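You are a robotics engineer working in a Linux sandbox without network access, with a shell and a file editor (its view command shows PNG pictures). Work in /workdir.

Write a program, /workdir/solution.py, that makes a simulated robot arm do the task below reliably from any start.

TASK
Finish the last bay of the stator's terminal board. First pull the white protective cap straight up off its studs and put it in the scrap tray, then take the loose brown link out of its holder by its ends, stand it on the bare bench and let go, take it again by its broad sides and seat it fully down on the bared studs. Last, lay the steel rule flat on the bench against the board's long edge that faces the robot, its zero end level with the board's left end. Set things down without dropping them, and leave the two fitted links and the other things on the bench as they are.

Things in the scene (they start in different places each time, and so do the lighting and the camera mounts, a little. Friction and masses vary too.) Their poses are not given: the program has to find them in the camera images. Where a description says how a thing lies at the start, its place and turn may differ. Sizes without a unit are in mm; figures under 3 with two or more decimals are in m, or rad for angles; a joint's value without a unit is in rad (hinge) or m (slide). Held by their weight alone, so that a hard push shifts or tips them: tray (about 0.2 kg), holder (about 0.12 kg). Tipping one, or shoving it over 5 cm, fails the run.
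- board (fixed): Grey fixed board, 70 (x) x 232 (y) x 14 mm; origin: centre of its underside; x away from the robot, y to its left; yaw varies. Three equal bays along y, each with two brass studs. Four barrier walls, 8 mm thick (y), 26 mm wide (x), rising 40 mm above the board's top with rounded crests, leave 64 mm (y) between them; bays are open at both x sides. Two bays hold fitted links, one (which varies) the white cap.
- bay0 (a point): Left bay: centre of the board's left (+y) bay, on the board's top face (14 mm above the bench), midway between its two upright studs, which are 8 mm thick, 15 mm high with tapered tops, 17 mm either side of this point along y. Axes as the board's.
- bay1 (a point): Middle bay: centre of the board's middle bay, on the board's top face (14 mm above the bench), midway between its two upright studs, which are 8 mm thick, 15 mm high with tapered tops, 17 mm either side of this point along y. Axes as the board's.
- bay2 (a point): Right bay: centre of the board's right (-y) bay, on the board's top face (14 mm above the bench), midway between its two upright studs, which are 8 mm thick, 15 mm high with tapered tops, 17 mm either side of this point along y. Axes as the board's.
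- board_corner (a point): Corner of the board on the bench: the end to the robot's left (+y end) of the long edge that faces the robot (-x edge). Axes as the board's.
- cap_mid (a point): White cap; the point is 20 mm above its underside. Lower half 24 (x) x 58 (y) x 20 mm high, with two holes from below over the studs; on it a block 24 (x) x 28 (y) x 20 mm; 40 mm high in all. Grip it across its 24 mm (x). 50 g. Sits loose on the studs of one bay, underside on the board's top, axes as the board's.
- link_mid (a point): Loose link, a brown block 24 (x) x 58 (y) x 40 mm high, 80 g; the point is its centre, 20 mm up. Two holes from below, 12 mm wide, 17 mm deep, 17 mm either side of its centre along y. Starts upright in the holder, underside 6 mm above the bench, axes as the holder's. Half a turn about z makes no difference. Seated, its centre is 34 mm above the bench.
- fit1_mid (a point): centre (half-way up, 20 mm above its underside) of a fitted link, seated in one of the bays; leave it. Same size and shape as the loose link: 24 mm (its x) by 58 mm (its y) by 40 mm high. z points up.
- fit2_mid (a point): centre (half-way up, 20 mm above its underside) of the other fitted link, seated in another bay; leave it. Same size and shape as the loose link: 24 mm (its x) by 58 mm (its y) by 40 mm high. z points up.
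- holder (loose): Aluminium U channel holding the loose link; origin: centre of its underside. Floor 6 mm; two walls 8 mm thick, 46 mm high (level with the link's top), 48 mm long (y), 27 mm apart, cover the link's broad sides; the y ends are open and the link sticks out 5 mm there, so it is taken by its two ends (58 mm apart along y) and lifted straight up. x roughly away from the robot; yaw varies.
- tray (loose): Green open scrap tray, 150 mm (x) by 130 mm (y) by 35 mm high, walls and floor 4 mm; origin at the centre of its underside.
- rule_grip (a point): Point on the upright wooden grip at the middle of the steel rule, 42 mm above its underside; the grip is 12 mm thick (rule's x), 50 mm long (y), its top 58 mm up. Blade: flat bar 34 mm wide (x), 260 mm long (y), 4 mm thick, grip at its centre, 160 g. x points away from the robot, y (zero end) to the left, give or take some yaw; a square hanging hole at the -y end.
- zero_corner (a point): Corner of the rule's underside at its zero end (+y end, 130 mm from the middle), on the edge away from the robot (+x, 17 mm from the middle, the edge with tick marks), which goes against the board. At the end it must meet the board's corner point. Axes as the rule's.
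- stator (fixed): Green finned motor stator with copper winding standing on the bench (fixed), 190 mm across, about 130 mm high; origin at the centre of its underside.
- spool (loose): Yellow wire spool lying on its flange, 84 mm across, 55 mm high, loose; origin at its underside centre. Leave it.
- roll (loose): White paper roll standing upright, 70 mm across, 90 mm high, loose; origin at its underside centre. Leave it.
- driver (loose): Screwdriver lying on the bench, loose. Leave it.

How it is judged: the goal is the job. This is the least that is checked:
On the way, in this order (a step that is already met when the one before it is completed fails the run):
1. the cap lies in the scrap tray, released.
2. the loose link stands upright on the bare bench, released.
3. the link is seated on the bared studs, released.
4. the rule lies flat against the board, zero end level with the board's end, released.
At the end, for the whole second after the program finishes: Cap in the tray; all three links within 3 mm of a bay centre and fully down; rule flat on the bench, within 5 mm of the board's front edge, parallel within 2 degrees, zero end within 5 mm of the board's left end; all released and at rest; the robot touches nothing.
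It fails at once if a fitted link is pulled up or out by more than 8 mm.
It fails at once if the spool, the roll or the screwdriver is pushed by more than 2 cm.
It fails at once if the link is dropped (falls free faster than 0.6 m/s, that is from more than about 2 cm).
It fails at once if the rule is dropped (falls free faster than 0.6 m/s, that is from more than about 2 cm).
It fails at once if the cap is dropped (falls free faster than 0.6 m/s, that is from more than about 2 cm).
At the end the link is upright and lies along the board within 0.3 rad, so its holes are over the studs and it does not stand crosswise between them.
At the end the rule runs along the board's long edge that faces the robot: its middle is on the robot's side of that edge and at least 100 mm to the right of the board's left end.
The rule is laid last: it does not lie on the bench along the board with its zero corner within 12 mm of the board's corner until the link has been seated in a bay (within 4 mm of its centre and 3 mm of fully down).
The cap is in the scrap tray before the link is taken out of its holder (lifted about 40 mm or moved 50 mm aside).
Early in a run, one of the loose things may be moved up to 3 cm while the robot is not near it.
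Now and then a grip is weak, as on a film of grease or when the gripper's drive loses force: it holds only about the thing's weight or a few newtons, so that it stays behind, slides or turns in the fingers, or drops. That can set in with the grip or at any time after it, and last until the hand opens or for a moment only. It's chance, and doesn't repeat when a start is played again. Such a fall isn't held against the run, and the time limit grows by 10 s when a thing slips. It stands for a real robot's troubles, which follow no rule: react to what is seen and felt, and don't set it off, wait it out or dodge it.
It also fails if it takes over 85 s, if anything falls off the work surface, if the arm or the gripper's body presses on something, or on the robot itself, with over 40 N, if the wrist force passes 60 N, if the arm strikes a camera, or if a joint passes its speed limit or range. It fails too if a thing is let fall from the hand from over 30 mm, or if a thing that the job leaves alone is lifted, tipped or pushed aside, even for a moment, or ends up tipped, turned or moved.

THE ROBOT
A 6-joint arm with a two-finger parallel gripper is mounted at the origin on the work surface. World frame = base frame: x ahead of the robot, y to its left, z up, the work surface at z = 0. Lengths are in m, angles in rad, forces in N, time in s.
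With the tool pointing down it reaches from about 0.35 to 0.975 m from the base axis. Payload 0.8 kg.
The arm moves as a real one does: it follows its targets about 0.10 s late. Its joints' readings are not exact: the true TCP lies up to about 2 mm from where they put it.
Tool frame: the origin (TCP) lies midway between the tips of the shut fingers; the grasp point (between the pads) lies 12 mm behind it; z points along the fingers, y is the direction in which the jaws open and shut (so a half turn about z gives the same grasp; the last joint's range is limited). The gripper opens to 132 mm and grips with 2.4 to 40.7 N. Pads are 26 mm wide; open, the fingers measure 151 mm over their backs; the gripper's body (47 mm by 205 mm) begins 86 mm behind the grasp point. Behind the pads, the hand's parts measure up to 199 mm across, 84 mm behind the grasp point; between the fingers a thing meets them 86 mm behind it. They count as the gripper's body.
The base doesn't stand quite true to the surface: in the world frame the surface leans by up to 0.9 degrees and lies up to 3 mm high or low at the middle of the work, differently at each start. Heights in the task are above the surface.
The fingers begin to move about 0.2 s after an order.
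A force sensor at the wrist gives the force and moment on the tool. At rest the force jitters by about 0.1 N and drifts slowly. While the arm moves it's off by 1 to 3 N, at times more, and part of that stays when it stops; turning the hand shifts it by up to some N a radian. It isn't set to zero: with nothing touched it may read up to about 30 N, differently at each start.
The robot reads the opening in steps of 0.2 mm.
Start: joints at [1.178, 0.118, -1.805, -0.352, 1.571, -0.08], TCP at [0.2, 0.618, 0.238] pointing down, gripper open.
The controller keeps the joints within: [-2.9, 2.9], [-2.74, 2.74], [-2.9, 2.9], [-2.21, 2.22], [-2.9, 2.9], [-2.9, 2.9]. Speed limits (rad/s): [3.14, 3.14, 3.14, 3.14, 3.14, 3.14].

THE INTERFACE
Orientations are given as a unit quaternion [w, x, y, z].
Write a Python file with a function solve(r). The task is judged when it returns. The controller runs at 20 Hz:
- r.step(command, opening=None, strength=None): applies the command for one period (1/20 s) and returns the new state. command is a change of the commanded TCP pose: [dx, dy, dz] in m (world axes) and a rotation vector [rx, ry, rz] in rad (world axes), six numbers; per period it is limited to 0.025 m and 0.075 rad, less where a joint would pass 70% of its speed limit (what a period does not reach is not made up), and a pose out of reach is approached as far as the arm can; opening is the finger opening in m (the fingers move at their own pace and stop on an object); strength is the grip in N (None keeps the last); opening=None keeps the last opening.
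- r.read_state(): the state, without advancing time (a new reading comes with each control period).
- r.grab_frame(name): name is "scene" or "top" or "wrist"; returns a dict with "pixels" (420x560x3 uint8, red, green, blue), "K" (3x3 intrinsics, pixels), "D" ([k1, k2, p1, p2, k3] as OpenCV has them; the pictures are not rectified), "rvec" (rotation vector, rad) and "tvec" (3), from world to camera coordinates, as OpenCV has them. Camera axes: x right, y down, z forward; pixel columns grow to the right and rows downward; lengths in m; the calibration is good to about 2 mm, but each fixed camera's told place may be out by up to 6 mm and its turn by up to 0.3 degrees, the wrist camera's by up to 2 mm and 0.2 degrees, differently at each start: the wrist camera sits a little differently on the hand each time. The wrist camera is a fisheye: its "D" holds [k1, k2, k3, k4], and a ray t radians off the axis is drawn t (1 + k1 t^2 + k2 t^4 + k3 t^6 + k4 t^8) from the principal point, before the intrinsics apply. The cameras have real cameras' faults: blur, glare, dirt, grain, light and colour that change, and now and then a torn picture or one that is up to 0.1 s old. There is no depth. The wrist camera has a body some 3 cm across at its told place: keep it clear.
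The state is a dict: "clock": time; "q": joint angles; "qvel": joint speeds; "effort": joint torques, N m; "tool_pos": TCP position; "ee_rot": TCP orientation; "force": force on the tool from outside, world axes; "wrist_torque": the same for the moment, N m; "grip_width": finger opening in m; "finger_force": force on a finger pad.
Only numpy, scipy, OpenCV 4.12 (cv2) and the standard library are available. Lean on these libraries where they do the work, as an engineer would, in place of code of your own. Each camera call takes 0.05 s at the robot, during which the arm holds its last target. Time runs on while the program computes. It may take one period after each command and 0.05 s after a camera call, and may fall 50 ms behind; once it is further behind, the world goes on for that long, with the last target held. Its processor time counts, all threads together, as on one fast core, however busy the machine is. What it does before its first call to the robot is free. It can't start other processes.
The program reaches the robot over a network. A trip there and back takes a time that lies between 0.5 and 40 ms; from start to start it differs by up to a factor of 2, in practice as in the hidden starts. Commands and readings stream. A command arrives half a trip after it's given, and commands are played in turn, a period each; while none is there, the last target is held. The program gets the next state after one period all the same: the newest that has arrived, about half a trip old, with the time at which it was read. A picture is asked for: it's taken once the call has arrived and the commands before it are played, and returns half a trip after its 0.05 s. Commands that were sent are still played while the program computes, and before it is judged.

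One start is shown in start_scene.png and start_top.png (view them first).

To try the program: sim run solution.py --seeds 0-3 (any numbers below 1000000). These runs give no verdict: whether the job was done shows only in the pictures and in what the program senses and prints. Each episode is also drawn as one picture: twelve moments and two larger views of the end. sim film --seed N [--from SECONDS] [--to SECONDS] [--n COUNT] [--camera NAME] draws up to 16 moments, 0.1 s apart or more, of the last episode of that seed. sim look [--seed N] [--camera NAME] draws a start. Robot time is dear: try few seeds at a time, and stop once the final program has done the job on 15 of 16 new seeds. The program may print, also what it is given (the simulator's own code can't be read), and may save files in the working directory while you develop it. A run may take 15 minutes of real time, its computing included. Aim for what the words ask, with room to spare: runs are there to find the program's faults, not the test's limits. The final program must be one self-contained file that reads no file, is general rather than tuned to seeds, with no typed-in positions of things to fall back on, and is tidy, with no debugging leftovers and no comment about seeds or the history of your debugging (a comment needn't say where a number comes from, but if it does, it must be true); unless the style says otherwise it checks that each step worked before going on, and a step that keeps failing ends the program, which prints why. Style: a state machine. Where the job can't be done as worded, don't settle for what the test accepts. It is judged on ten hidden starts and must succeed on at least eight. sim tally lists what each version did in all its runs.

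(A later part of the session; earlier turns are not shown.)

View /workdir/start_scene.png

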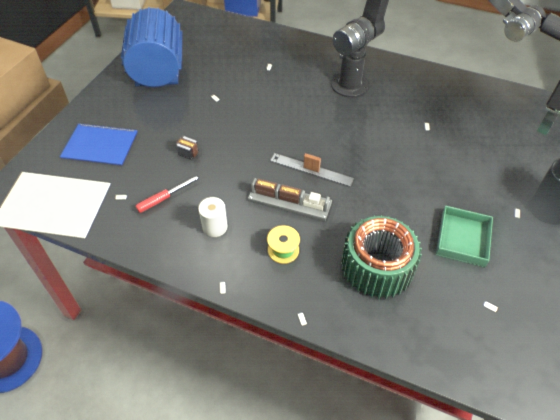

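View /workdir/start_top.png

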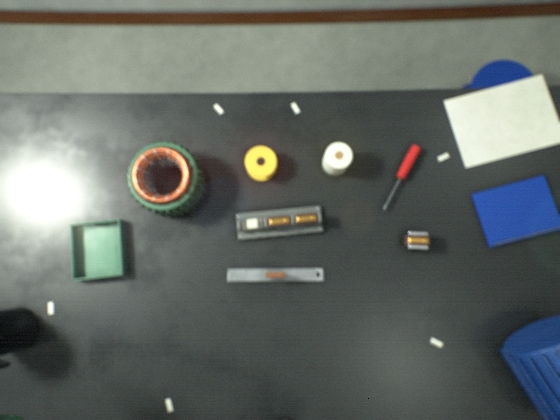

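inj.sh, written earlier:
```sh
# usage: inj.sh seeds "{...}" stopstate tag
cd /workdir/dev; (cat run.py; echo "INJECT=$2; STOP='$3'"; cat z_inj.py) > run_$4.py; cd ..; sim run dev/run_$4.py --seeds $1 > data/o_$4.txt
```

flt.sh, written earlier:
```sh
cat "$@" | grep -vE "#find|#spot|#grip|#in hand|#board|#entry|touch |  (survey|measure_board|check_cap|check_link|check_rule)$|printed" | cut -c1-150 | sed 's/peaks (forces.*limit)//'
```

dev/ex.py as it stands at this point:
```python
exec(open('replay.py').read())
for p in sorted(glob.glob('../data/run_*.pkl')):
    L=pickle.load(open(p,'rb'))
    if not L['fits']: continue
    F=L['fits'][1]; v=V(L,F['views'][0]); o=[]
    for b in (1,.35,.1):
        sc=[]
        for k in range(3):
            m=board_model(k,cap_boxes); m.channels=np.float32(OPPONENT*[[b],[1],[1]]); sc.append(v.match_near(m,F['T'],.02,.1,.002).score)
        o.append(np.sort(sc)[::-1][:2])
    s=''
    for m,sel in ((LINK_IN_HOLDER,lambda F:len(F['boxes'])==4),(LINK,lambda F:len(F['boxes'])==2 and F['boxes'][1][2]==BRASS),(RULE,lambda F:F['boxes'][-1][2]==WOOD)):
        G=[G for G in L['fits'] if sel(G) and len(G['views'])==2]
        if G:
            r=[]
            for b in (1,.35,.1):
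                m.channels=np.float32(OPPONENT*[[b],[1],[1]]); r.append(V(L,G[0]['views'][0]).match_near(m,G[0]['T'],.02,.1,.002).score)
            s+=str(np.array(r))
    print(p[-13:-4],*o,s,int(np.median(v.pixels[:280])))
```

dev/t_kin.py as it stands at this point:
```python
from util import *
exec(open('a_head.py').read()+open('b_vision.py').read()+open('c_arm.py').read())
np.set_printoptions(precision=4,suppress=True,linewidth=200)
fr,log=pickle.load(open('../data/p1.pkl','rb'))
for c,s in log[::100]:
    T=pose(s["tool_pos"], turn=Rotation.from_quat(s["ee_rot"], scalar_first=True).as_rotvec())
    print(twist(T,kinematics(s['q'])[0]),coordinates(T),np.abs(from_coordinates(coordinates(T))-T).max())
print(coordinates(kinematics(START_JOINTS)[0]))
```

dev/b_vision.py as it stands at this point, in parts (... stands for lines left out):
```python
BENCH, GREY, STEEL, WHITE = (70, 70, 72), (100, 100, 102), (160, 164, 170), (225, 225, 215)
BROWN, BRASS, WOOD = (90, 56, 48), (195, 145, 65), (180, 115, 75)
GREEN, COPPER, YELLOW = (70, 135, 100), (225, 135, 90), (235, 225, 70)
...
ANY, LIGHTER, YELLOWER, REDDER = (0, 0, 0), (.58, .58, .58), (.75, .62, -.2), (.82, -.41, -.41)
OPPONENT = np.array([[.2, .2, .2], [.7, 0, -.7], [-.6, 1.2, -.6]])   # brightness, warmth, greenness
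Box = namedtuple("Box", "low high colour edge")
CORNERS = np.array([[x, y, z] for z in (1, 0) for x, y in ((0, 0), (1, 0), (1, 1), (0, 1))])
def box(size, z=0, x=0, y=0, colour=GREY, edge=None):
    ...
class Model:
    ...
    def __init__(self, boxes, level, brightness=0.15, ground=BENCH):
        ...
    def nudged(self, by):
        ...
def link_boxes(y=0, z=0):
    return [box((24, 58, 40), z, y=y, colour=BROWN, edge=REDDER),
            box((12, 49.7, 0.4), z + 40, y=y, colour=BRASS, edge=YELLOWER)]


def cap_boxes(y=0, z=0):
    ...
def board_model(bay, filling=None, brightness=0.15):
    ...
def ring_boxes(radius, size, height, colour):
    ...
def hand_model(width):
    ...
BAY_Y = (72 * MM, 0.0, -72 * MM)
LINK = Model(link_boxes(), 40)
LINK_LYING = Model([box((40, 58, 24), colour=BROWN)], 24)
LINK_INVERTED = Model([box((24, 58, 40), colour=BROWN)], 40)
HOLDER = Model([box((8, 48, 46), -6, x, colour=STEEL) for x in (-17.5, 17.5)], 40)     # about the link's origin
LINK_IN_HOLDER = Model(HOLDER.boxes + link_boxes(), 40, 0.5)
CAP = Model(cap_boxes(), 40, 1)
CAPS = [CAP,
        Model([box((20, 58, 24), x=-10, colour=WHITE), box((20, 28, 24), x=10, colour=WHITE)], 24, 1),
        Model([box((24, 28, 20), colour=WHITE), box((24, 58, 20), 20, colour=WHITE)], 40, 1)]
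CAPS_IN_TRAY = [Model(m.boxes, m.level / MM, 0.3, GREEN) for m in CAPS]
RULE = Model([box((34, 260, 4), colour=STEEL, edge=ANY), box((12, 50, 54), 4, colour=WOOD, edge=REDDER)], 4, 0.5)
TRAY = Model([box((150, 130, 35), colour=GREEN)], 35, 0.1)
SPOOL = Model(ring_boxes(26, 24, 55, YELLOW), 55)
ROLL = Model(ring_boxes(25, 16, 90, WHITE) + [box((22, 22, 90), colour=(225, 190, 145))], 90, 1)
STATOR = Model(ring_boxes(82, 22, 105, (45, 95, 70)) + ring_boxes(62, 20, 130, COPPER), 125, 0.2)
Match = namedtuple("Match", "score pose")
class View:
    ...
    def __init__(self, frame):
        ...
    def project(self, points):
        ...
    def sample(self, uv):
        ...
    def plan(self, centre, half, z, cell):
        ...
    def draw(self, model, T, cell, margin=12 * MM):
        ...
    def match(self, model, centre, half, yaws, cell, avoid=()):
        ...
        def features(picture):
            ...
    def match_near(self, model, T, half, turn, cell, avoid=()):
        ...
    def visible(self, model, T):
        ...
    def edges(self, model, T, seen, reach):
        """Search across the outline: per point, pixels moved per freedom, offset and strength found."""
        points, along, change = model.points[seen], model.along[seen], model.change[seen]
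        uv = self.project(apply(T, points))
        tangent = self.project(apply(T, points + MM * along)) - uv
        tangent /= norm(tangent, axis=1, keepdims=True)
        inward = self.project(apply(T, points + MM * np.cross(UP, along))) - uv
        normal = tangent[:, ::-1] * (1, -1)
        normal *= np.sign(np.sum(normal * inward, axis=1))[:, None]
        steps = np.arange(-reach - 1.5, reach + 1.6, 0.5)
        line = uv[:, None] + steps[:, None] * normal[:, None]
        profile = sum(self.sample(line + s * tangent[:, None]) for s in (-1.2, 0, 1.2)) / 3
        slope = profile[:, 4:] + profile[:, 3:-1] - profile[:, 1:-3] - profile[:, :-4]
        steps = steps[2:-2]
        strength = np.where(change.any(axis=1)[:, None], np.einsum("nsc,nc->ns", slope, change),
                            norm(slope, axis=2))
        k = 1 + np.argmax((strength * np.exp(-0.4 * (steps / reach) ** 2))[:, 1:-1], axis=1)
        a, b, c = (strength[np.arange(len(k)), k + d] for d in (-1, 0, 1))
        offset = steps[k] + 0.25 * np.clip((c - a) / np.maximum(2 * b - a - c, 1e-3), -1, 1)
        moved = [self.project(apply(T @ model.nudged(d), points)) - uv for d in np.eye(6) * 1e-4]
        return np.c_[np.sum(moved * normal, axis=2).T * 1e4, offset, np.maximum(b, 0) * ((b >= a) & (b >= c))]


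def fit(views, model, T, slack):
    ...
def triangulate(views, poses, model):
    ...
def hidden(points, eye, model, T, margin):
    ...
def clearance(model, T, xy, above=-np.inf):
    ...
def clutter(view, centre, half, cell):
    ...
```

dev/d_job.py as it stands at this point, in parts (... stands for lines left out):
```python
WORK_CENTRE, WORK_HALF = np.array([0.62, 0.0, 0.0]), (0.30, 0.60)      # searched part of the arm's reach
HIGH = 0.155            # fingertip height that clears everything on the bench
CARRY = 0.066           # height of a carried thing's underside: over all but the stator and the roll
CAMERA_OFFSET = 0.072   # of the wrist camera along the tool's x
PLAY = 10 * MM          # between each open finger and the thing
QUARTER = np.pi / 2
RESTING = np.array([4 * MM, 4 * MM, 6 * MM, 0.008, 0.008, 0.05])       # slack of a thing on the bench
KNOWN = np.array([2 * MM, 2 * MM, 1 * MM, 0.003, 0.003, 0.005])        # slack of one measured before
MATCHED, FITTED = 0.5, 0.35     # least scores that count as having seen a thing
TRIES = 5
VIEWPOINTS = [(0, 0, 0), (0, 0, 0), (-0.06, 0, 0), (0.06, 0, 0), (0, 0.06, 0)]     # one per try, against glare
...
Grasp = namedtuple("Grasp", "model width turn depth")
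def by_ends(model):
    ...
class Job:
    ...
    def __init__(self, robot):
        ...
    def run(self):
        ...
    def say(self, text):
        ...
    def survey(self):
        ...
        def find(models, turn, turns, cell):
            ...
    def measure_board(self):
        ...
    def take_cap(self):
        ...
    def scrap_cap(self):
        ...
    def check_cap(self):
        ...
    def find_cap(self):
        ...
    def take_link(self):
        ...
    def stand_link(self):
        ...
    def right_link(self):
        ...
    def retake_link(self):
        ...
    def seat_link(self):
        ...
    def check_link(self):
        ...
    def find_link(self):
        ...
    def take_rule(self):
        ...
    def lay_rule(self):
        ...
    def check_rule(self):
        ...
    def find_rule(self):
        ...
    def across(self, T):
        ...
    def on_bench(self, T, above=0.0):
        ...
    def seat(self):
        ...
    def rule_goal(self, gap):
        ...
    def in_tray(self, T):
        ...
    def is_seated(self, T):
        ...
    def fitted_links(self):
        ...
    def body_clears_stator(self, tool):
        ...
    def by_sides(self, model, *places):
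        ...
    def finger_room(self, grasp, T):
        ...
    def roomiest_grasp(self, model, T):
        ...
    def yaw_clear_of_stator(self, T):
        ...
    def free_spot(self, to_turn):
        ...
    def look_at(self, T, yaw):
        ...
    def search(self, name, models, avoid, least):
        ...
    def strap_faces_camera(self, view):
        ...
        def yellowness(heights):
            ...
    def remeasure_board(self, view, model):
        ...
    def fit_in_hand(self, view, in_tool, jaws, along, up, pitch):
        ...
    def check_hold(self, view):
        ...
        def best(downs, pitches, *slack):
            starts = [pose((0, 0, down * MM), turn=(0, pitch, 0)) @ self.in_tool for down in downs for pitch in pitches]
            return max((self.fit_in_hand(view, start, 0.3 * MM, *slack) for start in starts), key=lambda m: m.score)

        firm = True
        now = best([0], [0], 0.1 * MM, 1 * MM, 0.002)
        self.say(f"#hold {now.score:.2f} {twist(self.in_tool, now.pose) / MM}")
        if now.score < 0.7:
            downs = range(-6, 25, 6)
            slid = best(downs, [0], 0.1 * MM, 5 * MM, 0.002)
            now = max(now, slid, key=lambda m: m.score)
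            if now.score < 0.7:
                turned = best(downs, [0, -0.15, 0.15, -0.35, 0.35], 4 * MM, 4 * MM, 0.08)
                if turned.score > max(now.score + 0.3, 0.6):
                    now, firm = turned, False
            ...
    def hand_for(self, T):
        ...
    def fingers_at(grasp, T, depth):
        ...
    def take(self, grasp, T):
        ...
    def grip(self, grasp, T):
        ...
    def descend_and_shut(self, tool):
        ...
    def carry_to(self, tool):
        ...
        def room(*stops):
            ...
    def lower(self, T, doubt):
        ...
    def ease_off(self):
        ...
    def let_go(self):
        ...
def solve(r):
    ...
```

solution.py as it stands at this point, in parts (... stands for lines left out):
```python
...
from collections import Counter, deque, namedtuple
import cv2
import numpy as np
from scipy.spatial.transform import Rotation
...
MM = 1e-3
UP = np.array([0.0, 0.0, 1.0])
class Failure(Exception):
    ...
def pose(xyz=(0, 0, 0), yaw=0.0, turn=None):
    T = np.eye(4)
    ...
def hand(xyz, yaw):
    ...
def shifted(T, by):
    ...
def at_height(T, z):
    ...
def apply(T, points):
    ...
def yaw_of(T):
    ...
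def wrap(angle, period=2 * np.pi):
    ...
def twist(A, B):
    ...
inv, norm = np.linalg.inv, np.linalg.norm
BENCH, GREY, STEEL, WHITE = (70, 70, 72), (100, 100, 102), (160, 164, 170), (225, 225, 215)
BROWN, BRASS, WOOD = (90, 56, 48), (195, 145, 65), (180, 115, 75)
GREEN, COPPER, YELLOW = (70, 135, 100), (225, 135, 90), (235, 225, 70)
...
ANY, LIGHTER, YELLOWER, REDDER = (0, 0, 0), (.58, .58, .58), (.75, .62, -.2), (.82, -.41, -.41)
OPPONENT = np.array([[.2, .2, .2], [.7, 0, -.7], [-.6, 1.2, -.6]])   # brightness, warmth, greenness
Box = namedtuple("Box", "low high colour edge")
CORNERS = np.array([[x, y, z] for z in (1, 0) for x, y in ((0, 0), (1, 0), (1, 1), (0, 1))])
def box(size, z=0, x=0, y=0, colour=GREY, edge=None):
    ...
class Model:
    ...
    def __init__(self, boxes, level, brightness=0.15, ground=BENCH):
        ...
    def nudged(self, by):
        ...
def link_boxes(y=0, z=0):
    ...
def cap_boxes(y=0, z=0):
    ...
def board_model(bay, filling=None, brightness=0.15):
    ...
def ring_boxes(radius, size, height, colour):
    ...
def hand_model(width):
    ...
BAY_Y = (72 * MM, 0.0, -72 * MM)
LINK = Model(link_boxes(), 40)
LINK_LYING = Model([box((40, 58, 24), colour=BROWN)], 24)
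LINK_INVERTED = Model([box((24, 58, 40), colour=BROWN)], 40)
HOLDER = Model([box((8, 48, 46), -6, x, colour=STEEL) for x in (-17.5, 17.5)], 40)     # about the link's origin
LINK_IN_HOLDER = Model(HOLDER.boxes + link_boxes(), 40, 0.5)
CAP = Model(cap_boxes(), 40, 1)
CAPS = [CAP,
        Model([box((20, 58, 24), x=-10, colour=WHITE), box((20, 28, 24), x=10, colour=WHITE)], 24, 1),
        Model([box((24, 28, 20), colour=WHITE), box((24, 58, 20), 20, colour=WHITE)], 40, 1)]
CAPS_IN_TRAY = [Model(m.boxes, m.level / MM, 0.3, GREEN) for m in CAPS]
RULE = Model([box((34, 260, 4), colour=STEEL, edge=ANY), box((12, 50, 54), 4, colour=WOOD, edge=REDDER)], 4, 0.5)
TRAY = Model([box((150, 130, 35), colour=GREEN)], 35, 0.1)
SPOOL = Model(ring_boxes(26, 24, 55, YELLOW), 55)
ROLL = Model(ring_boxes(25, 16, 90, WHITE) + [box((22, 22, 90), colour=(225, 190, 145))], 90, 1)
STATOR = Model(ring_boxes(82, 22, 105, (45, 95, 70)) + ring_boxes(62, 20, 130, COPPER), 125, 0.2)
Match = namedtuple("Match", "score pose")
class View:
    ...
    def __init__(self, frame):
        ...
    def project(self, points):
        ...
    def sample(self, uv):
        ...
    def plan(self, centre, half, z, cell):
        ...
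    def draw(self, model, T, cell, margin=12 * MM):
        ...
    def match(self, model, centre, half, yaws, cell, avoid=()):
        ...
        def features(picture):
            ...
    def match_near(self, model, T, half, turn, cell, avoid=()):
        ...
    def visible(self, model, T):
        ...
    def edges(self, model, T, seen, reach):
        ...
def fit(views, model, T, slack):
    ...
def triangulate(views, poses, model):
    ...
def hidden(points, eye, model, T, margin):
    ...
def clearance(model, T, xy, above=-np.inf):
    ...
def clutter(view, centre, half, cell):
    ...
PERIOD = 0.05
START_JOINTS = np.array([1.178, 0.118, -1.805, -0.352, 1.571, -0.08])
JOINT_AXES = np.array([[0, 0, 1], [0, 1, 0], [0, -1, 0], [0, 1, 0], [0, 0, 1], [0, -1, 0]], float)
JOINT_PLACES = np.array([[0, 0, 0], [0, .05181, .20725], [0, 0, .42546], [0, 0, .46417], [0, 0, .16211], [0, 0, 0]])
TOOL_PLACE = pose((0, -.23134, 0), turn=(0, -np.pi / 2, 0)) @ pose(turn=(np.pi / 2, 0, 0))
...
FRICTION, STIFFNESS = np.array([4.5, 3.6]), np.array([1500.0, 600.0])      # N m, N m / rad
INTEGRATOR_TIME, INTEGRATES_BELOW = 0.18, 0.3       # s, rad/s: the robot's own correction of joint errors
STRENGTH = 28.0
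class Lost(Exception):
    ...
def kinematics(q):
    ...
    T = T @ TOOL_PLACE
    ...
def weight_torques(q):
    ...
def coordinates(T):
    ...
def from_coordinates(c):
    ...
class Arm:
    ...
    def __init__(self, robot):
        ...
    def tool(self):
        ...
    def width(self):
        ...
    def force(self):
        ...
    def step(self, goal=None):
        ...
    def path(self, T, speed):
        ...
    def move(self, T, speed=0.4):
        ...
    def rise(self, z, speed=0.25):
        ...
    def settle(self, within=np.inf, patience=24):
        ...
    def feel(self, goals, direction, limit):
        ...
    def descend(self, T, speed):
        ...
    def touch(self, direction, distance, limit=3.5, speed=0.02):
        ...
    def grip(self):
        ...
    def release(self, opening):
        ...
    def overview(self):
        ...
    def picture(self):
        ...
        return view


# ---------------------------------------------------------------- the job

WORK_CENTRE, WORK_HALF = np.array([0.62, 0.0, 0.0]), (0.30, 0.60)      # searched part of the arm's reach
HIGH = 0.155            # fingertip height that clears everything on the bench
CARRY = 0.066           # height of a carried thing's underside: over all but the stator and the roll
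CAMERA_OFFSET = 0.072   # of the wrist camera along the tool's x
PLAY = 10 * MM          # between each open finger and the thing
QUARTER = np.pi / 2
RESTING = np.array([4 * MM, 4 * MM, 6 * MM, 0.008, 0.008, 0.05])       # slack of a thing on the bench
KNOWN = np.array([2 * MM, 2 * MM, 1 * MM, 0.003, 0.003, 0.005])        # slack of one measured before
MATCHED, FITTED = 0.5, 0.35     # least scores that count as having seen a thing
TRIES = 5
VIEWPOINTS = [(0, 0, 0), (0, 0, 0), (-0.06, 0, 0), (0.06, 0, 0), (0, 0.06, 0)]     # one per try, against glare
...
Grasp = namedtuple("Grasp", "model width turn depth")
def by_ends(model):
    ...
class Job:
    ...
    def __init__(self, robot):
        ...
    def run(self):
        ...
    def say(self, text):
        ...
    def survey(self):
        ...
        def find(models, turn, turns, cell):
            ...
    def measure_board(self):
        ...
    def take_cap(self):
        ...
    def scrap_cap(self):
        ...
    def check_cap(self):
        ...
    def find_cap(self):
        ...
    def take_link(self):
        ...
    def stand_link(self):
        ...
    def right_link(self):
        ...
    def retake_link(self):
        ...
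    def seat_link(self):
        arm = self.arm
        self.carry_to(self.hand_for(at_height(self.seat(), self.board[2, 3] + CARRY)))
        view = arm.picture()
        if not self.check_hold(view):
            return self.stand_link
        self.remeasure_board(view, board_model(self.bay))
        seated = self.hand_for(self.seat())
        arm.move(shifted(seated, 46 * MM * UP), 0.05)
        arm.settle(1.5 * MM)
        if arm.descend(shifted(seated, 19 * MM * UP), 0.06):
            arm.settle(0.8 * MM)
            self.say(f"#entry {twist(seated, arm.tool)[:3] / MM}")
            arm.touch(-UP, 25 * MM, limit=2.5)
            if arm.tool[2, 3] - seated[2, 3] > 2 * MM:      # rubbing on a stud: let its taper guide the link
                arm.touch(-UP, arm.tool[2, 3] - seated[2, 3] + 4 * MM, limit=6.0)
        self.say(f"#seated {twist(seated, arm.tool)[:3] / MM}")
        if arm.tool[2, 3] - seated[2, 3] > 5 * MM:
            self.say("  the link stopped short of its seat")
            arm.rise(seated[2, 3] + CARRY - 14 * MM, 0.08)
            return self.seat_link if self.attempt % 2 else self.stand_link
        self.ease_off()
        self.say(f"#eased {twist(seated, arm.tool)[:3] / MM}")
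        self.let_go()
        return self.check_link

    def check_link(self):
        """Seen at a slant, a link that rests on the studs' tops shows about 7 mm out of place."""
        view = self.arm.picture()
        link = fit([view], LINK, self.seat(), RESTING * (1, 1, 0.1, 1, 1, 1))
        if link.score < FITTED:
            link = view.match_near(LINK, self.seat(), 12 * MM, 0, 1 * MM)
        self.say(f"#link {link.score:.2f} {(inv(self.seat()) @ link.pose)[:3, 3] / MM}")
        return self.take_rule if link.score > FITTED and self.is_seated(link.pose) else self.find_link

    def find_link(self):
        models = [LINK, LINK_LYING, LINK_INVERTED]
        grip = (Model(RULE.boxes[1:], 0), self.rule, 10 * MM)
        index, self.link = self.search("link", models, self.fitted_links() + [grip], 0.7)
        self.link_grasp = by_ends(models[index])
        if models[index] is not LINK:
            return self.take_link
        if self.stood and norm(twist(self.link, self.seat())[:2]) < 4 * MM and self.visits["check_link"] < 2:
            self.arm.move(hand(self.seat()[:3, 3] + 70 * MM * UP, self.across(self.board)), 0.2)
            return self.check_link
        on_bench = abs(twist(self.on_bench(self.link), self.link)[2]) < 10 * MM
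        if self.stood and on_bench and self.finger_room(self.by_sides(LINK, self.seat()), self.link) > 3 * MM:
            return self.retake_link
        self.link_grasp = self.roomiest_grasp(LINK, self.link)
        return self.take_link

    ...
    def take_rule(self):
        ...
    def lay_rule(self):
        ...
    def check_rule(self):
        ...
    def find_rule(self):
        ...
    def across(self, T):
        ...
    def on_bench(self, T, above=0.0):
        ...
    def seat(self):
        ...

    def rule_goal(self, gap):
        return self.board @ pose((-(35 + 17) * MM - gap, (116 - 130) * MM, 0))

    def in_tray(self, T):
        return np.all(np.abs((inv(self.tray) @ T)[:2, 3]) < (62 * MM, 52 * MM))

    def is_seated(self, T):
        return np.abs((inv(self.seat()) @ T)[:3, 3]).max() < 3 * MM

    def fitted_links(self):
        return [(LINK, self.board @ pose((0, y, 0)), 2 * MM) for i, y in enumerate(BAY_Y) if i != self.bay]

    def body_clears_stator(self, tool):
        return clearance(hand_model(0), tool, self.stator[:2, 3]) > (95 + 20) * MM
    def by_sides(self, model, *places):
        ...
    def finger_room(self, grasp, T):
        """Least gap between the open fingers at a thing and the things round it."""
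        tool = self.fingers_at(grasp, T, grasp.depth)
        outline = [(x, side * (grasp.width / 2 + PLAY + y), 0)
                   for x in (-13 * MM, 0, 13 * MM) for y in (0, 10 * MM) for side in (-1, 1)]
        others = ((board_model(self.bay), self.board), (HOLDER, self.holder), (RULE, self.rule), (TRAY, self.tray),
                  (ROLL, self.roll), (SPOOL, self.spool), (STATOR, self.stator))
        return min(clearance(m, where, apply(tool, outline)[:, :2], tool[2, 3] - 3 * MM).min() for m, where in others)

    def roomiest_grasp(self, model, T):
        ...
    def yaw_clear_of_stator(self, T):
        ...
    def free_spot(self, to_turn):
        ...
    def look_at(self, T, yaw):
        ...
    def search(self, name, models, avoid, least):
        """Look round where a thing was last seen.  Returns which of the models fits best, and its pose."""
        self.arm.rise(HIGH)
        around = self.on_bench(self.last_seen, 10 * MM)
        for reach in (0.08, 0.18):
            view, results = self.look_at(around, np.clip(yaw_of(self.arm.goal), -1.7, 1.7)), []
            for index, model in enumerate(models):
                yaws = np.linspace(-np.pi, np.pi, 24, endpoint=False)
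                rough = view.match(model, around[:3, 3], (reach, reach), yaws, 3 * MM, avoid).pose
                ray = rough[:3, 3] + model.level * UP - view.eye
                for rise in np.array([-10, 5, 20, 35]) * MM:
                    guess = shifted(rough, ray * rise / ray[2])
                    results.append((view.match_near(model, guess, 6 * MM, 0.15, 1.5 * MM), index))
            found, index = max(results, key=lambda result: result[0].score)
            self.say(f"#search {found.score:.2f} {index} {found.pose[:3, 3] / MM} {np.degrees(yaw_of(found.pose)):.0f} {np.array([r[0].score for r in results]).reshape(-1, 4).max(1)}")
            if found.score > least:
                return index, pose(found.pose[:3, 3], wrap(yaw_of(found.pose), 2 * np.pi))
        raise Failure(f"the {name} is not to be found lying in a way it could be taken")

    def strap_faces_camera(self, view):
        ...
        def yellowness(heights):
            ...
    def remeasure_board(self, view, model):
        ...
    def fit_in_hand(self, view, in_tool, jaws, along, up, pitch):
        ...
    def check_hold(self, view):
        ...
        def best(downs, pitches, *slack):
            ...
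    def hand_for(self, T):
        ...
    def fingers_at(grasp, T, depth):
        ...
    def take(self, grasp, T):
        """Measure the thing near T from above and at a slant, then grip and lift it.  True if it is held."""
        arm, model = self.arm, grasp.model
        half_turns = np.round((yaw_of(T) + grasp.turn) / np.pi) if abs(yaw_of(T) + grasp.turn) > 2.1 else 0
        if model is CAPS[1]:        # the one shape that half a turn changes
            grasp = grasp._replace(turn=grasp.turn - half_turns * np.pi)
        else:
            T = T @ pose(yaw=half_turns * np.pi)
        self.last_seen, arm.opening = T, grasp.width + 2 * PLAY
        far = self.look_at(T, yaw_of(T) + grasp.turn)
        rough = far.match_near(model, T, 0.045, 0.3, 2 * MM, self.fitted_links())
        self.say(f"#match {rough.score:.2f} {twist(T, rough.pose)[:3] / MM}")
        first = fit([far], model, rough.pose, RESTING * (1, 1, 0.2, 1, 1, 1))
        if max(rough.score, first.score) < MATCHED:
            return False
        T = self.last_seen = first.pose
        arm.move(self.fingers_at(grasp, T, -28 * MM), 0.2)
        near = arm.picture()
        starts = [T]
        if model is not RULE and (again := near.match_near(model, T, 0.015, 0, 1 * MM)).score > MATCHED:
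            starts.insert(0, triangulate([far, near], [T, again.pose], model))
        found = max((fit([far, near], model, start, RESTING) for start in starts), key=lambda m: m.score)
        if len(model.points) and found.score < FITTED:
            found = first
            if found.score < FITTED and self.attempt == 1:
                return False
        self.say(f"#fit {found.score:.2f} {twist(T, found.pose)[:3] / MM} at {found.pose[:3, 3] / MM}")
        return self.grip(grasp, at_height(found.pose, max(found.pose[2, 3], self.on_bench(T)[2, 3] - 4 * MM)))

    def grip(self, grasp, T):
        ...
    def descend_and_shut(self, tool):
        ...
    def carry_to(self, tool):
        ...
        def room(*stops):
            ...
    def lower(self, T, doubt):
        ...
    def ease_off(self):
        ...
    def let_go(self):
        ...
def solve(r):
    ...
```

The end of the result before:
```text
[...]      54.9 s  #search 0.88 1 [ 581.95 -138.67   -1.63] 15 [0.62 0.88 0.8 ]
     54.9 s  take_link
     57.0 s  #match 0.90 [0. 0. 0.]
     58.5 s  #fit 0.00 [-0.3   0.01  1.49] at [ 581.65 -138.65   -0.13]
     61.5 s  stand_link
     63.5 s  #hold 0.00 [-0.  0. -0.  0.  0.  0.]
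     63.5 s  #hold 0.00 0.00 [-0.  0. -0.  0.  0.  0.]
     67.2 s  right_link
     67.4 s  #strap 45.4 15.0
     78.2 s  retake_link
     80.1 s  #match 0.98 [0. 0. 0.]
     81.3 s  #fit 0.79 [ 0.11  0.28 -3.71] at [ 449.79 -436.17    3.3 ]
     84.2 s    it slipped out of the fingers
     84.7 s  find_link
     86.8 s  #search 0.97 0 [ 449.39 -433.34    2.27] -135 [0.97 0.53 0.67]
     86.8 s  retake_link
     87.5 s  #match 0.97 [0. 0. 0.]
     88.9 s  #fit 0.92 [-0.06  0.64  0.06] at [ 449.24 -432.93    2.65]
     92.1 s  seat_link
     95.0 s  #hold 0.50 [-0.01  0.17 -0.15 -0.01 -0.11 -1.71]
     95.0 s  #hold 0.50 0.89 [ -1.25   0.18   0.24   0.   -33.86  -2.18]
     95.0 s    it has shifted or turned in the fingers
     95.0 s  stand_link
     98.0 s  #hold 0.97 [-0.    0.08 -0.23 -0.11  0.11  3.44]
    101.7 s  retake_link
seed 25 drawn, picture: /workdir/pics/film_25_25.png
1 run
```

```bash
cd /workdir/dev; cat > ex.py <<'E'
exec(open('replay.py').read())
t=[]
for p in sorted(glob.glob('../data/run_*.pkl')):
    L=pickle.load(open(p,'rb')); done=set()
    for F in L['fits']:
        i=F['views'][0]; w=L['frames'][i]['state']['grip_width']
        if len(F['boxes'])==2 and F['boxes'][1][2]==BRASS and abs(w-.024)<.002 and i not in done and abs(F['slack'][2]-.001)<1e-9:
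            done.add(i); v=V(L,i); m=LINK; T=F['T0']; seen=v.visible(m,T); e=v.edges(m,T,seen,4); o=[]
            for a in ((1,0),(-1,0),(0,1),(0,-1)):
                k=(m.change[seen][:,0]==.75)&(np.round(m.along[seen][:,:2])==a).all(1); o.append('%5.2f(%3.0f,%d)'%(np.median(e[k,6]),np.median(e[k,7]),k.sum()) if k.any() else '-')
            print(p[-13:-4],'z %.0f'%((inv(v.tool)@T)[2,3]*1e3),'%.2f'%F['score'],*o)
            u=v.project(apply(T,m.points))[seen]; S=3; c=(u.min(0)+u.max(0))/2; im=cv2.resize(L['frames'][i]['pixels'],None,fx=S,fy=S,interpolation=cv2.INTER_CUBIC)
            for q in u[::2]: cv2.circle(im,tuple(np.round(((q+.5)*S-.5)*16).astype(int)),8,(0,255,0),-1,cv2.LINE_AA,4)
            t.append(cv2.getRectSubPix(im,(300,500),tuple(c*S)))
t=t[-10:]
save('m.png',np.vstack([np.hstack(t[:5]),np.hstack(t[5:])]))
E
python3 ex.py
```

View /workdir/pics/m.png

```bash
cd /workdir; sim film --seed 25 --from 66 --to 79 --n 12
```

```text
223316351 z 20 0.62 -0.30( 41,6) -0.08( 77,6) -0.12( 99,19)  0.09( 67,19)
223316963 z 20 0.60 -0.87(147,6) -0.55(245,6)  0.36(151,19)  0.25(167,19)
223317275 z 20 0.79 -0.36(118,6) -1.07(240,6)  0.05(117,19)  0.12(137,19)
223319418 z 20 0.71  0.06(196,6) -0.41(179,6) -0.02(228,19)  0.16(193,19)
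223484389 z 20 1.00 -0.20( 73,6) -0.18(133,6)  0.12( 84,19)  0.10( 91,19)
223489767 z 20 0.89 -0.74(101,6) -0.47(175,6)  0.37(108,19)  0.34( 99,19)
223503682 z 20 0.67 -0.22( 98,6) -0.99(132,6)  0.35(111,19)  0.38(143,19)
223506716 z 20 0.92 -0.20( 71,6) -0.08(174,6) -0.05(178,19)  0.05(191,19)
223536958 z 20 0.58 -0.30( 63,6) -0.36(130,6)  0.38( 77,19)  0.30( 75,19)
223542051 z 20 0.84 -1.72(140,6)  1.63(200,6)  0.21(216,19)  0.43(220,19)
223556568 z 20 0.83 -0.21( 68,6) -1.17(191,6)  0.45( 73,19)  0.22( 82,19)
223570265 z 20 0.89 -0.60( 68,6) -0.26(184,6)  0.40( 78,19)  0.38( 95,19)
223974252 z 13 0.50 -0.25(108,6) -1.56(128,6)  0.31(146,19)  0.21(152,19)
223976792 z 26 0.50 -2.34( 23,6) -2.10(  7,6) -0.14( 29,19) -0.27( 25,19)
224053302 z 13 0.42 -0.53( 74,6) -0.51(102,6)  0.43( 96,19)  0.28(100,19)
```

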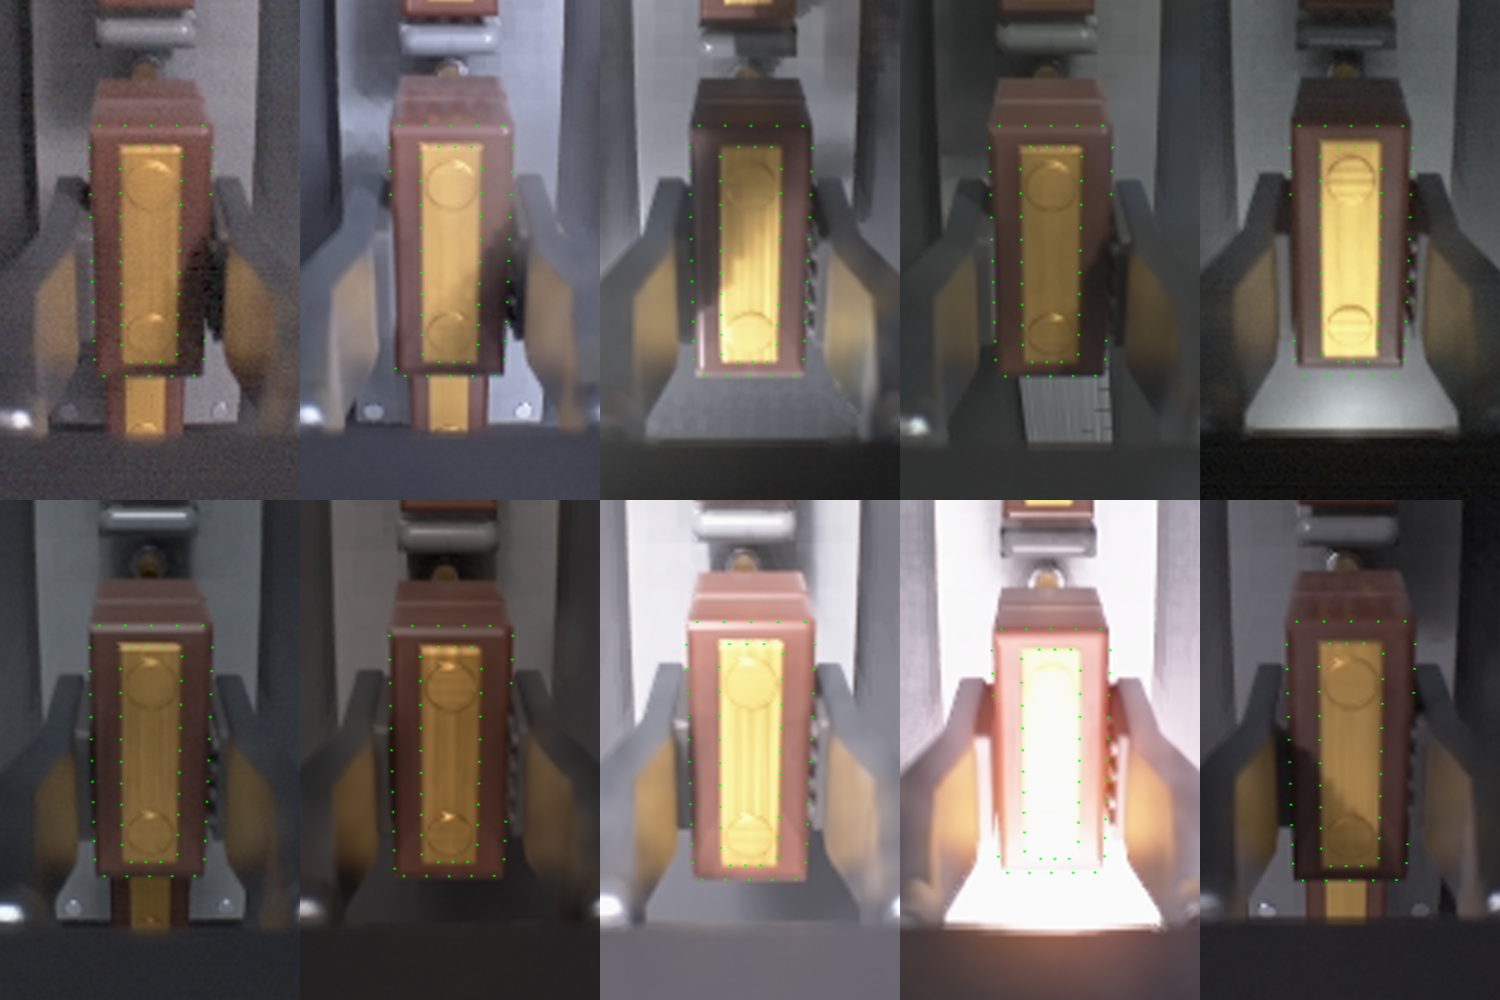

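```text
picture: /workdir/pics/part_0_25.png
```

```bash
cd /workdir/dev; python3 - <<'E'
s=open('b_vision.py').read()
i=s.index("        k = 1 + np.argmax("); j=s.index("        moved = [")
s=s[:i]+'''        before, middle, after = strength[:, :-2], strength[:, 1:-1], strength[:, 2:]
        peaks = np.maximum(middle, 0) * ((middle >= before) & (middle >= after))
        k = np.arange(len(uv)), np.argmax(peaks * np.exp(-0.4 * (steps[1:-1] / reach) ** 2), axis=1)
        bend = np.maximum((2 * middle - before - after)[k], 1e-3)
        offset = steps[1:-1][k[1]] + 0.25 * np.clip((after - before)[k] / bend, -1, 1)
'''+s[j:]
s=s.replace("offset, np.maximum(b, 0) * ((b >= a) & (b >= c))]","offset, peaks[k]]")
s=s.replace("box((12, 49.7, 0.4)","box((12, 50, 0.4)")
open('b_vision.py','w').write(s)
s=open('d_job.py').read()
a="""                if turned.score > max(now.score + 0.3, 0.6):
"""
assert a in s
s=s.replace(a,"""                change = twist(self.in_tool, turned.pose)
                if turned.score > max(now.score + 0.2, 0.6) and (abs(change[0]) > 3 * MM or abs(change[4]) > 0.07):
""")
open('d_job.py','w').write(s)
E
sh mk.sh; cat > ex.py <<'E'
exec(open('replay.py').read())
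for p in sorted(glob.glob('../data/run_*.pkl'))[2:]:
    L=pickle.load(open(p,'rb')); sc=[]; done=set()
    for F in L['fits']:
        if abs(F['slack'][2]-.005)<1e-9 or abs(F['slack'][2]-.004)<1e-9 or not len(F['points']): continue
        key=(tuple(F['views']),len(F['boxes']))
        if key in done or np.allclose(F['boxes'][-1][2],WHITE) and len(F['boxes'])==2: continue
        done.add(key)
        vs=[V(L,i) for i in F['views']]; m=M(F); k='B' if len(F['boxes'])>4 else 'R' if m.level<.01 else 'L'
        if k=='L': m=LINK if len(F['boxes'])==2 else LINK_IN_HOLDER
        r=fit(vs,m,F['T0'],F['slack']); sc.append('%s%s%2.0f'%(k,'h' if F['slack'].min()<.0004 else len(vs),min(r.score*100,99)))
    print(p[-13:-4],' '.join(sc))
E
python3 ex.py
```

View /workdir/pics/part_0_25.png

```text
223316351 B199 L199 L299 Lh98 Lh99 L199 L299 Lh99 Lh99 B193 L199 R199 R299 Rh99 Rh92 B197 B179 R197
223316963 B199 L199 L299 Lh99 Lh99 L199 L299 Lh99 Lh99 B182 L199 R199 R299 Rh99 Rh99 B191 B177 R197
223317275 B199 L199 L299 Lh99 Lh99 L199 L299 Lh99 Lh99 B195 L199 R199 R299 Rh99 Rh99 B199 B195 R195
223319418 B199 L199 L299 Lh99 Lh99 L199 L299 Lh99 Lh99 B195 L199 R199 R299 Rh99 Rh99 B199 B180 R199
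223484389 B199 L199 L299 Lh99 Lh99 L199 L299 Lh99 Lh99 B191 L199 R199 R299 Rh99 Rh99 B199 B199 R199
223489767 B199 L199 L299 Lh99 Lh99 L199 L299 Lh99 Lh99 B182 L199 R198 R299 Rh99 Rh99 B199 B199 R197
223503682 B199 L199 L299 Lh99 Lh99 L199 L299 Lh99 Lh99 B182 L199 R199 R299 Rh99 Rh 0 B196 B185 R193
223506716 B199 L199 L299 Lh99 Lh99 L199 L299 Lh99 Lh99 B193 L199 R199 R299 Rh99 R199 R299 Rh99 Rh97 B185 B197 R192
223536958 B199 L199 L299 Lh99 Lh99 L199 L299 Lh99 Lh99 B188 L199 R199 R299 Rh99 Rh99 B193 B199 R199
223542051 B199 L199 L299 Lh99 Lh99 L199 L299 Lh99 Lh99 B195 L199 R199 R299 Rh99 Rh99 B199 B199 R199
223556568 B199 L199 L299 Lh99 Lh99 L199 L299 Lh99 Lh99 B185 L199 R199 R299 Rh99 Rh99 B199 B199 R199
223570265 B198 L199 L299 Lh99 Lh99 L199 L299 Lh99 L199 L299 Lh99 Lh99 B190 L199 R199 R297 Rh99 Rh99 B195 B199 R199
223649181 B197 L199 L299 Lh99
223674852 B170 B177 B163 B161 B163
223689442 B199
223719812 B199
223974252 B188 L199 L296 Lh99 Lh99 L199 L299 Lh99 Lh99 B176 L199 R199 R269 Rh99 Rh99 B199 B199 R199
223976792 B198 L199 L299 Lh99 Lh99 L199 L299 Lh67 Lh50 B195 L150 R199 R289 Rh99 Rh99 B199 B199 R198
224053302 B155 L199 L299 Lh99 L199 L299 Lh99 Lh99 L199 L299 Lh99 Lh99 B182 L199
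```

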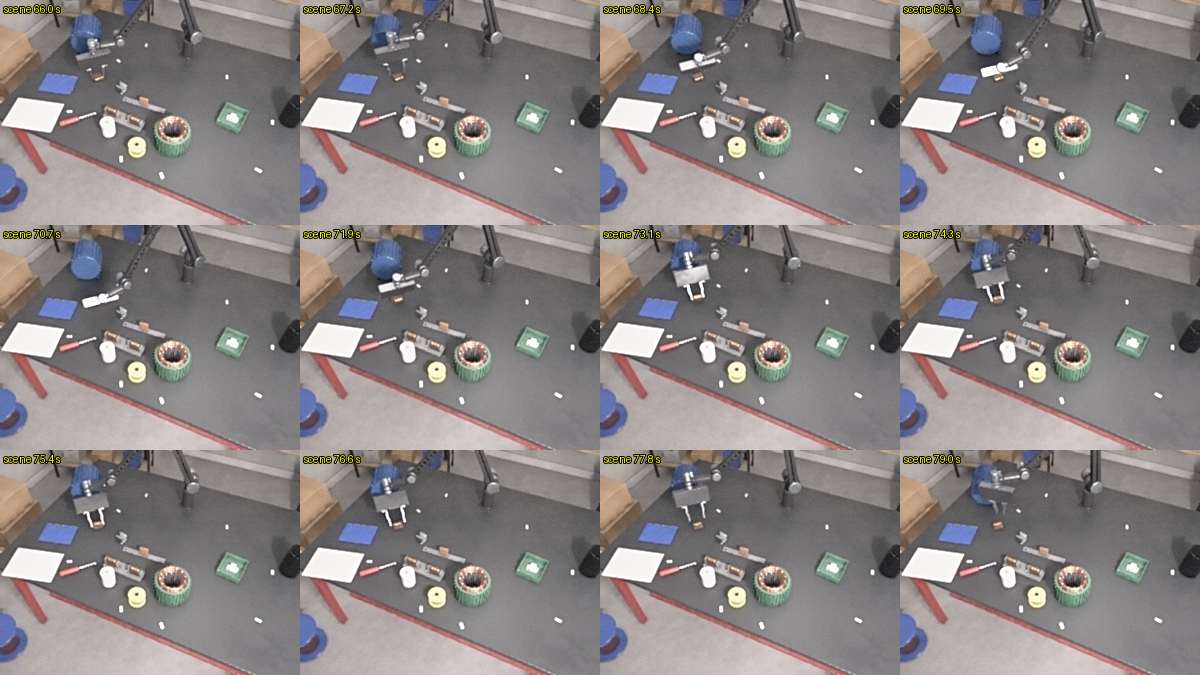

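```bash
cd /workdir/dev; python3 - <<'E'
s=open('d_job.py').read()
def rep(a,b,new):
    global s
    i=s.index(a); j=s.index(b,i+1); s=s[:i]+new+s[j:]
def sub(a,b):
    global s
    assert a in s,a
    s=s.replace(a,b)
sub("CARRY = 0.066 ","CARRY = 0.075 ")
sub("0.5, 0.35 ","0.5, 0.4  ")
rep("        if self.stood and norm(twist(self.link, self.seat())","        on_bench = abs","""        if self.stood and self.is_seated(self.link, 7 * MM):
            return self.take_rule
""")
sub("""    def is_seated(self, T):
        return np.abs((inv(self.seat()) @ T)[:3, 3]).max() < 3 * MM
""","""    def is_seated(self, T, doubt_in_height=3 * MM):
        return np.all(np.abs((inv(self.seat()) @ T)[:3, 3]) < (3 * MM, 3 * MM, doubt_in_height))
""")
sub("""                return index, pose(found.pose[:3, 3], wrap(yaw_of(found.pose), 2 * np.pi))
""","""                exact = max((fit([view], models[index], m.pose, RESTING) for m, i in results if i == index),
                            key=lambda m: m.score)
                self.say(f"#exact {exact.score:.2f} {exact.pose[:3, 3] / MM}")
                return index, exact.pose if exact.score > 0.7 else found.pose
""")
sub("""        self.say(f"#link {link.score:.2f} {(inv(self.seat()) @ link.pose)[:3, 3] / MM}")
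""","""        self.say(f"#link {link.score:.2f}")
        self.say(f"  the link is {norm(twist(self.seat(), link.pose)[:2]) / MM:.1f} mm from the bay's centre")
""")
sub("""        return self.grip(grasp, at_height(""","""        if any(clearance(m, where, found.pose[:2, 3]) < margin for m, where, margin in self.fitted_links()):
            return False
        return self.grip(grasp, at_height(""")
sub("""        outline = [(x, side""","""        if tool[2, 3] < 0.035 and not self.body_clears_stator(tool):
            return 0.0
        outline = [(x, side""")
sub("arm.move(shifted(seated, 46 * MM * UP), 0.05)","arm.move(shifted(seated, 46 * MM * UP), 0.08)")
open('d_job.py','w').write(s)
E
cat > mk.sh <<'E'
cd /workdir/dev; cat a_head.py b_vision.py c_arm.py d_job.py > full.py; grep -vE 'self.say\(f?"#' full.py > ../solution.py; cat full.py z_rec.py > run.py; python3 -c "import ast;ast.parse(open('../solution.py').read())"
E
sh mk.sh; sh inj.sh 26 "{'retake_link':3.6}" take_rule a; sh inj.sh 27 "{'take_cap':0.7,'take_rule':1.7}" none b; sh inj.sh 28 "{'take_link':1.0,'retake_link':2.9}" take_rule c; sh flt.sh ../data/o_[abc].txt
```

```text
seed 26: ran (87.26 s, 1.06 s of it while the program computed)
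  : {'wrist_N': 8.62, 'joint_speed': 0.46}
      3.8 s  take_cap
      7.9 s  scrap_cap
     10.8 s  #tray 0.67 [-24.     0.    -9.32]
     15.2 s  #cap in tray 0.89
     15.2 s  take_link
     19.1 s  #match 0.94 [ 4. -4.  0.]
     20.8 s  #fit 1.00 [-0.49  0.72 -1.97] at [ 572.81 -351.88    3.76]
     23.4 s    it slipped out of the fingers
     24.0 s  find_link
     26.2 s  #search 0.97 0 [ 572.28 -351.58    0.58] -144 [0.97 0.64 0.78]
     26.2 s  #exact 1.00 [ 571.99 -352.14    2.69]
     26.2 s  take_link
     26.9 s  #match 0.97 [0. 0. 0.]
     28.7 s  #fit 1.00 [-0.41  0.6   0.87] at [ 571.48 -351.64    3.33]
     32.1 s  stand_link
     33.4 s  #hold 1.00 [-0.03 -0.04 -0.38 -0.02  0.12  1.55]
     36.9 s  retake_link
     38.9 s  #match 0.93 [2. 0. 0.]
     40.2 s  #fit 1.00 [-0.38 -0.05  0.01] at [ 436.4  -290.71   -2.15]
     43.2 s  seat_link
     45.1 s  #hold 1.00 [ 0.   -0.01  0.48  0.01 -0.19  0.24]
    INJECT 45.475 [634.36 -91.9   77.2 ]
     45.9 s    it slipped out of the fingers
     46.4 s  find_link
     48.5 s  #search 0.96 1 [574.77 -92.05  -2.66] -177 [0.67 0.96 0.86]
     48.5 s  #exact 0.00 [574.77 -92.05  -2.66]
     48.5 s  take_link
     50.7 s  #match 0.94 [-4.  0.  0.]
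     52.2 s  #fit 0.00 [ 0.35 -0.01 -1.9 ] at [571.12 -92.06  -4.55]
     55.3 s  stand_link
     57.3 s  #hold 0.00 [-0. -0.  0. -0.  0. -0.]
     57.3 s  #hold 0.00 0.00 [-0. -0.  0. -0.  0. -0.]
     61.1 s  right_link
     61.3 s  #strap 7.0 10.0
     71.4 s  retake_link
     73.3 s  #match 0.97 [-2.  4.  0.]
     74.7 s  #fit 1.00 [ 0.14  0.3  -2.78] at [ 390.6  -354.64   -1.05]
     78.1 s  seat_link
     81.0 s  #hold 1.00 [ 0.01  0.23  0.8  -0.   -0.15  0.57]
     84.0 s  #seated [ 1.99 -0.65 -1.29]
     84.4 s  #eased [ 0.49 -0.22 -1.13]
     85.8 s  #link 1.00
     85.8 s    the link is 0.4 mm from the bay's centre
    Stopped: test over.
    dips [22.64 20.99]
    END 85.9 data/run_224324087.pkl
seed 26 drawn, picture: /workdir/pics/film_26_26.png
1 run
seed 27: ran (44.54 s, 1.52 s of it while the program computed)
  : {'wrist_N': 12.83, 'joint_speed': 0.53}
      3.7 s  take_cap
    INJECT 7.4583 [596.2  159.71  51.13]
      7.9 s    it slipped out of the fingers
      8.4 s  find_cap
     10.4 s  #search 0.72 1 [589.32 161.95  15.84] -6 [0.67 0.72 0.65]
     10.4 s  #exact 0.00 [588.77 162.02   0.84]
     10.4 s  take_cap
     11.3 s  #match 0.73 [0. 0. 0.]
     12.8 s  #fit 0.00 [ 0.13 -0.06 13.14] at [589.45 161.89  28.98]
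     14.3 s    poor grip: 25.6 mm, 27.2 N
     15.3 s    poor grip: 26.4 mm, 27.0 N
     15.8 s  find_cap
     18.2 s  #search 0.72 1 [587.97 160.41  15.78] -6 [0.67 0.72 0.66]
     18.2 s  #exact 0.00 [589.39 158.84   0.78]
     18.2 s  take_cap
     19.5 s  #match 0.68 [2. 0. 0.]
     21.1 s  #fit 0.00 [-2.8  -0.09 13.27] at [587.17 160.32  29.04]
     22.7 s    poor grip: 26.0 mm, 27.1 N
     23.7 s    poor grip: 26.4 mm, 27.0 N
     24.1 s  find_cap
     26.3 s  #search 0.69 0 [589.92 160.37  30.74] -96 [0.69 0.68 0.64]
     26.3 s  #exact 0.00 [595.55 161.8    0.74]
     26.3 s  take_cap
     28.1 s  #match 0.52 [12.  2.  0.]
     29.6 s  #fit 0.00 [-1.41  0.   -7.14] at [600.51 162.37  23.61]
     32.1 s    poor grip: 24.0 mm, 28.0 N
     33.3 s    poor grip: 24.0 mm, 28.0 N
     33.8 s  find_cap
     36.0 s  #search 0.78 2 [588.89 173.22   0.86] 3 [0.78 0.66 0.78]
     36.0 s  #exact 0.00 [588.89 173.22   0.86]
     36.0 s  take_cap
     38.3 s  #match 0.71 [ 6. -6.  0.]
     40.2 s  #fit 0.00 [-0.28  3.15 12.69] at [594.6  170.37  13.55]
     40.8 s    the fingers met something on the way down
     40.8 s  find_cap
     43.0 s  #search 0.71 0 [594.57 176.11  45.89] 12 [0.71 0.7  0.7 ]
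     43.0 s  #exact 0.00 [599.11 161.87   0.89]
    Stopped: step 'take_cap' did not work in 5 tries.
    dips []
    END 43.2 data/run_224363913.pkl
seed 27 drawn, picture: /workdir/pics/film_27_27.png
1 run
seed 28: ran (57.54 s, 1.0 s of it while the program computed)
  : {'wrist_N': 8.31, 'joint_speed': 0.47}
      3.3 s  take_cap
      7.2 s  scrap_cap
      9.3 s  #tray 0.49 [-16.    -8.    -0.32]
     13.5 s  #cap in tray 0.76
     13.5 s  take_link
     16.9 s  #match 0.90 [ 0. -4.  0.]
     18.4 s  #fit 1.00 [-0.15  0.71  0.19] at [ 550.82 -297.19    5.64]
    INJECT 21.075 [ 550.53 -296.97   69.42]
     21.3 s  stand_link
     21.5 s    it slipped out of the fingers
     22.1 s  find_link
     24.4 s  #search 0.93 0 [ 550.47 -295.84   -0.13] 6 [0.93 0.7  0.71]
     24.4 s  #exact 1.00 [ 551.18 -296.91    1.82]
     24.4 s  take_link
     25.2 s  #match 0.94 [0. 2. 0.]
     26.5 s  #fit 1.00 [-0.06  0.43  3.92] at [ 551.1  -296.47    5.97]
     29.7 s  stand_link
     31.0 s  #hold 0.93 [-0.01 -0.07  0.28  0.01  0.03  0.84]
     35.1 s  retake_link
     37.4 s  #match 0.90 [2. 2. 0.]
     38.7 s  #fit 1.00 [-0.42 -0.07  4.6 ] at [ 463.46 -180.12   -1.21]
     41.6 s  seat_link
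     43.0 s  #hold 1.00 [-0.02 -0.05 -0.05  0.01 -0.08  0.75]
    INJECT 43.2 [535.51 -15.91  87.61]
     43.6 s    it slipped out of the fingers
     44.1 s  find_link
     46.4 s  #search 0.94 0 [535.   -15.87  -0.36] 174 [0.94 0.59 0.73]
     46.4 s  #exact 1.00 [534.13 -16.7    4.73]
     46.4 s  retake_link
     47.0 s  #match 0.97 [0. 0. 0.]
     48.3 s  #fit 0.99 [-0.44  0.65  8.78] at [533.5  -17.41  13.75]
     51.3 s  seat_link
     51.7 s  #hold 1.00 [-0.02  0.05  0.05  0.01  0.08 -1.21]
     54.4 s  #seated [ 1.45 -0.01  0.19]
     54.7 s  #eased [0.45 0.12 0.26]
     56.1 s  #link 1.00
     56.1 s    the link is 0.2 mm from the bay's centre
    Stopped: test over.
    dips [28.54 23.51]
    END 56.2 data/run_224417409.pkl
seed 28 drawn, picture: /workdir/pics/film_28_28.png
1 run
```

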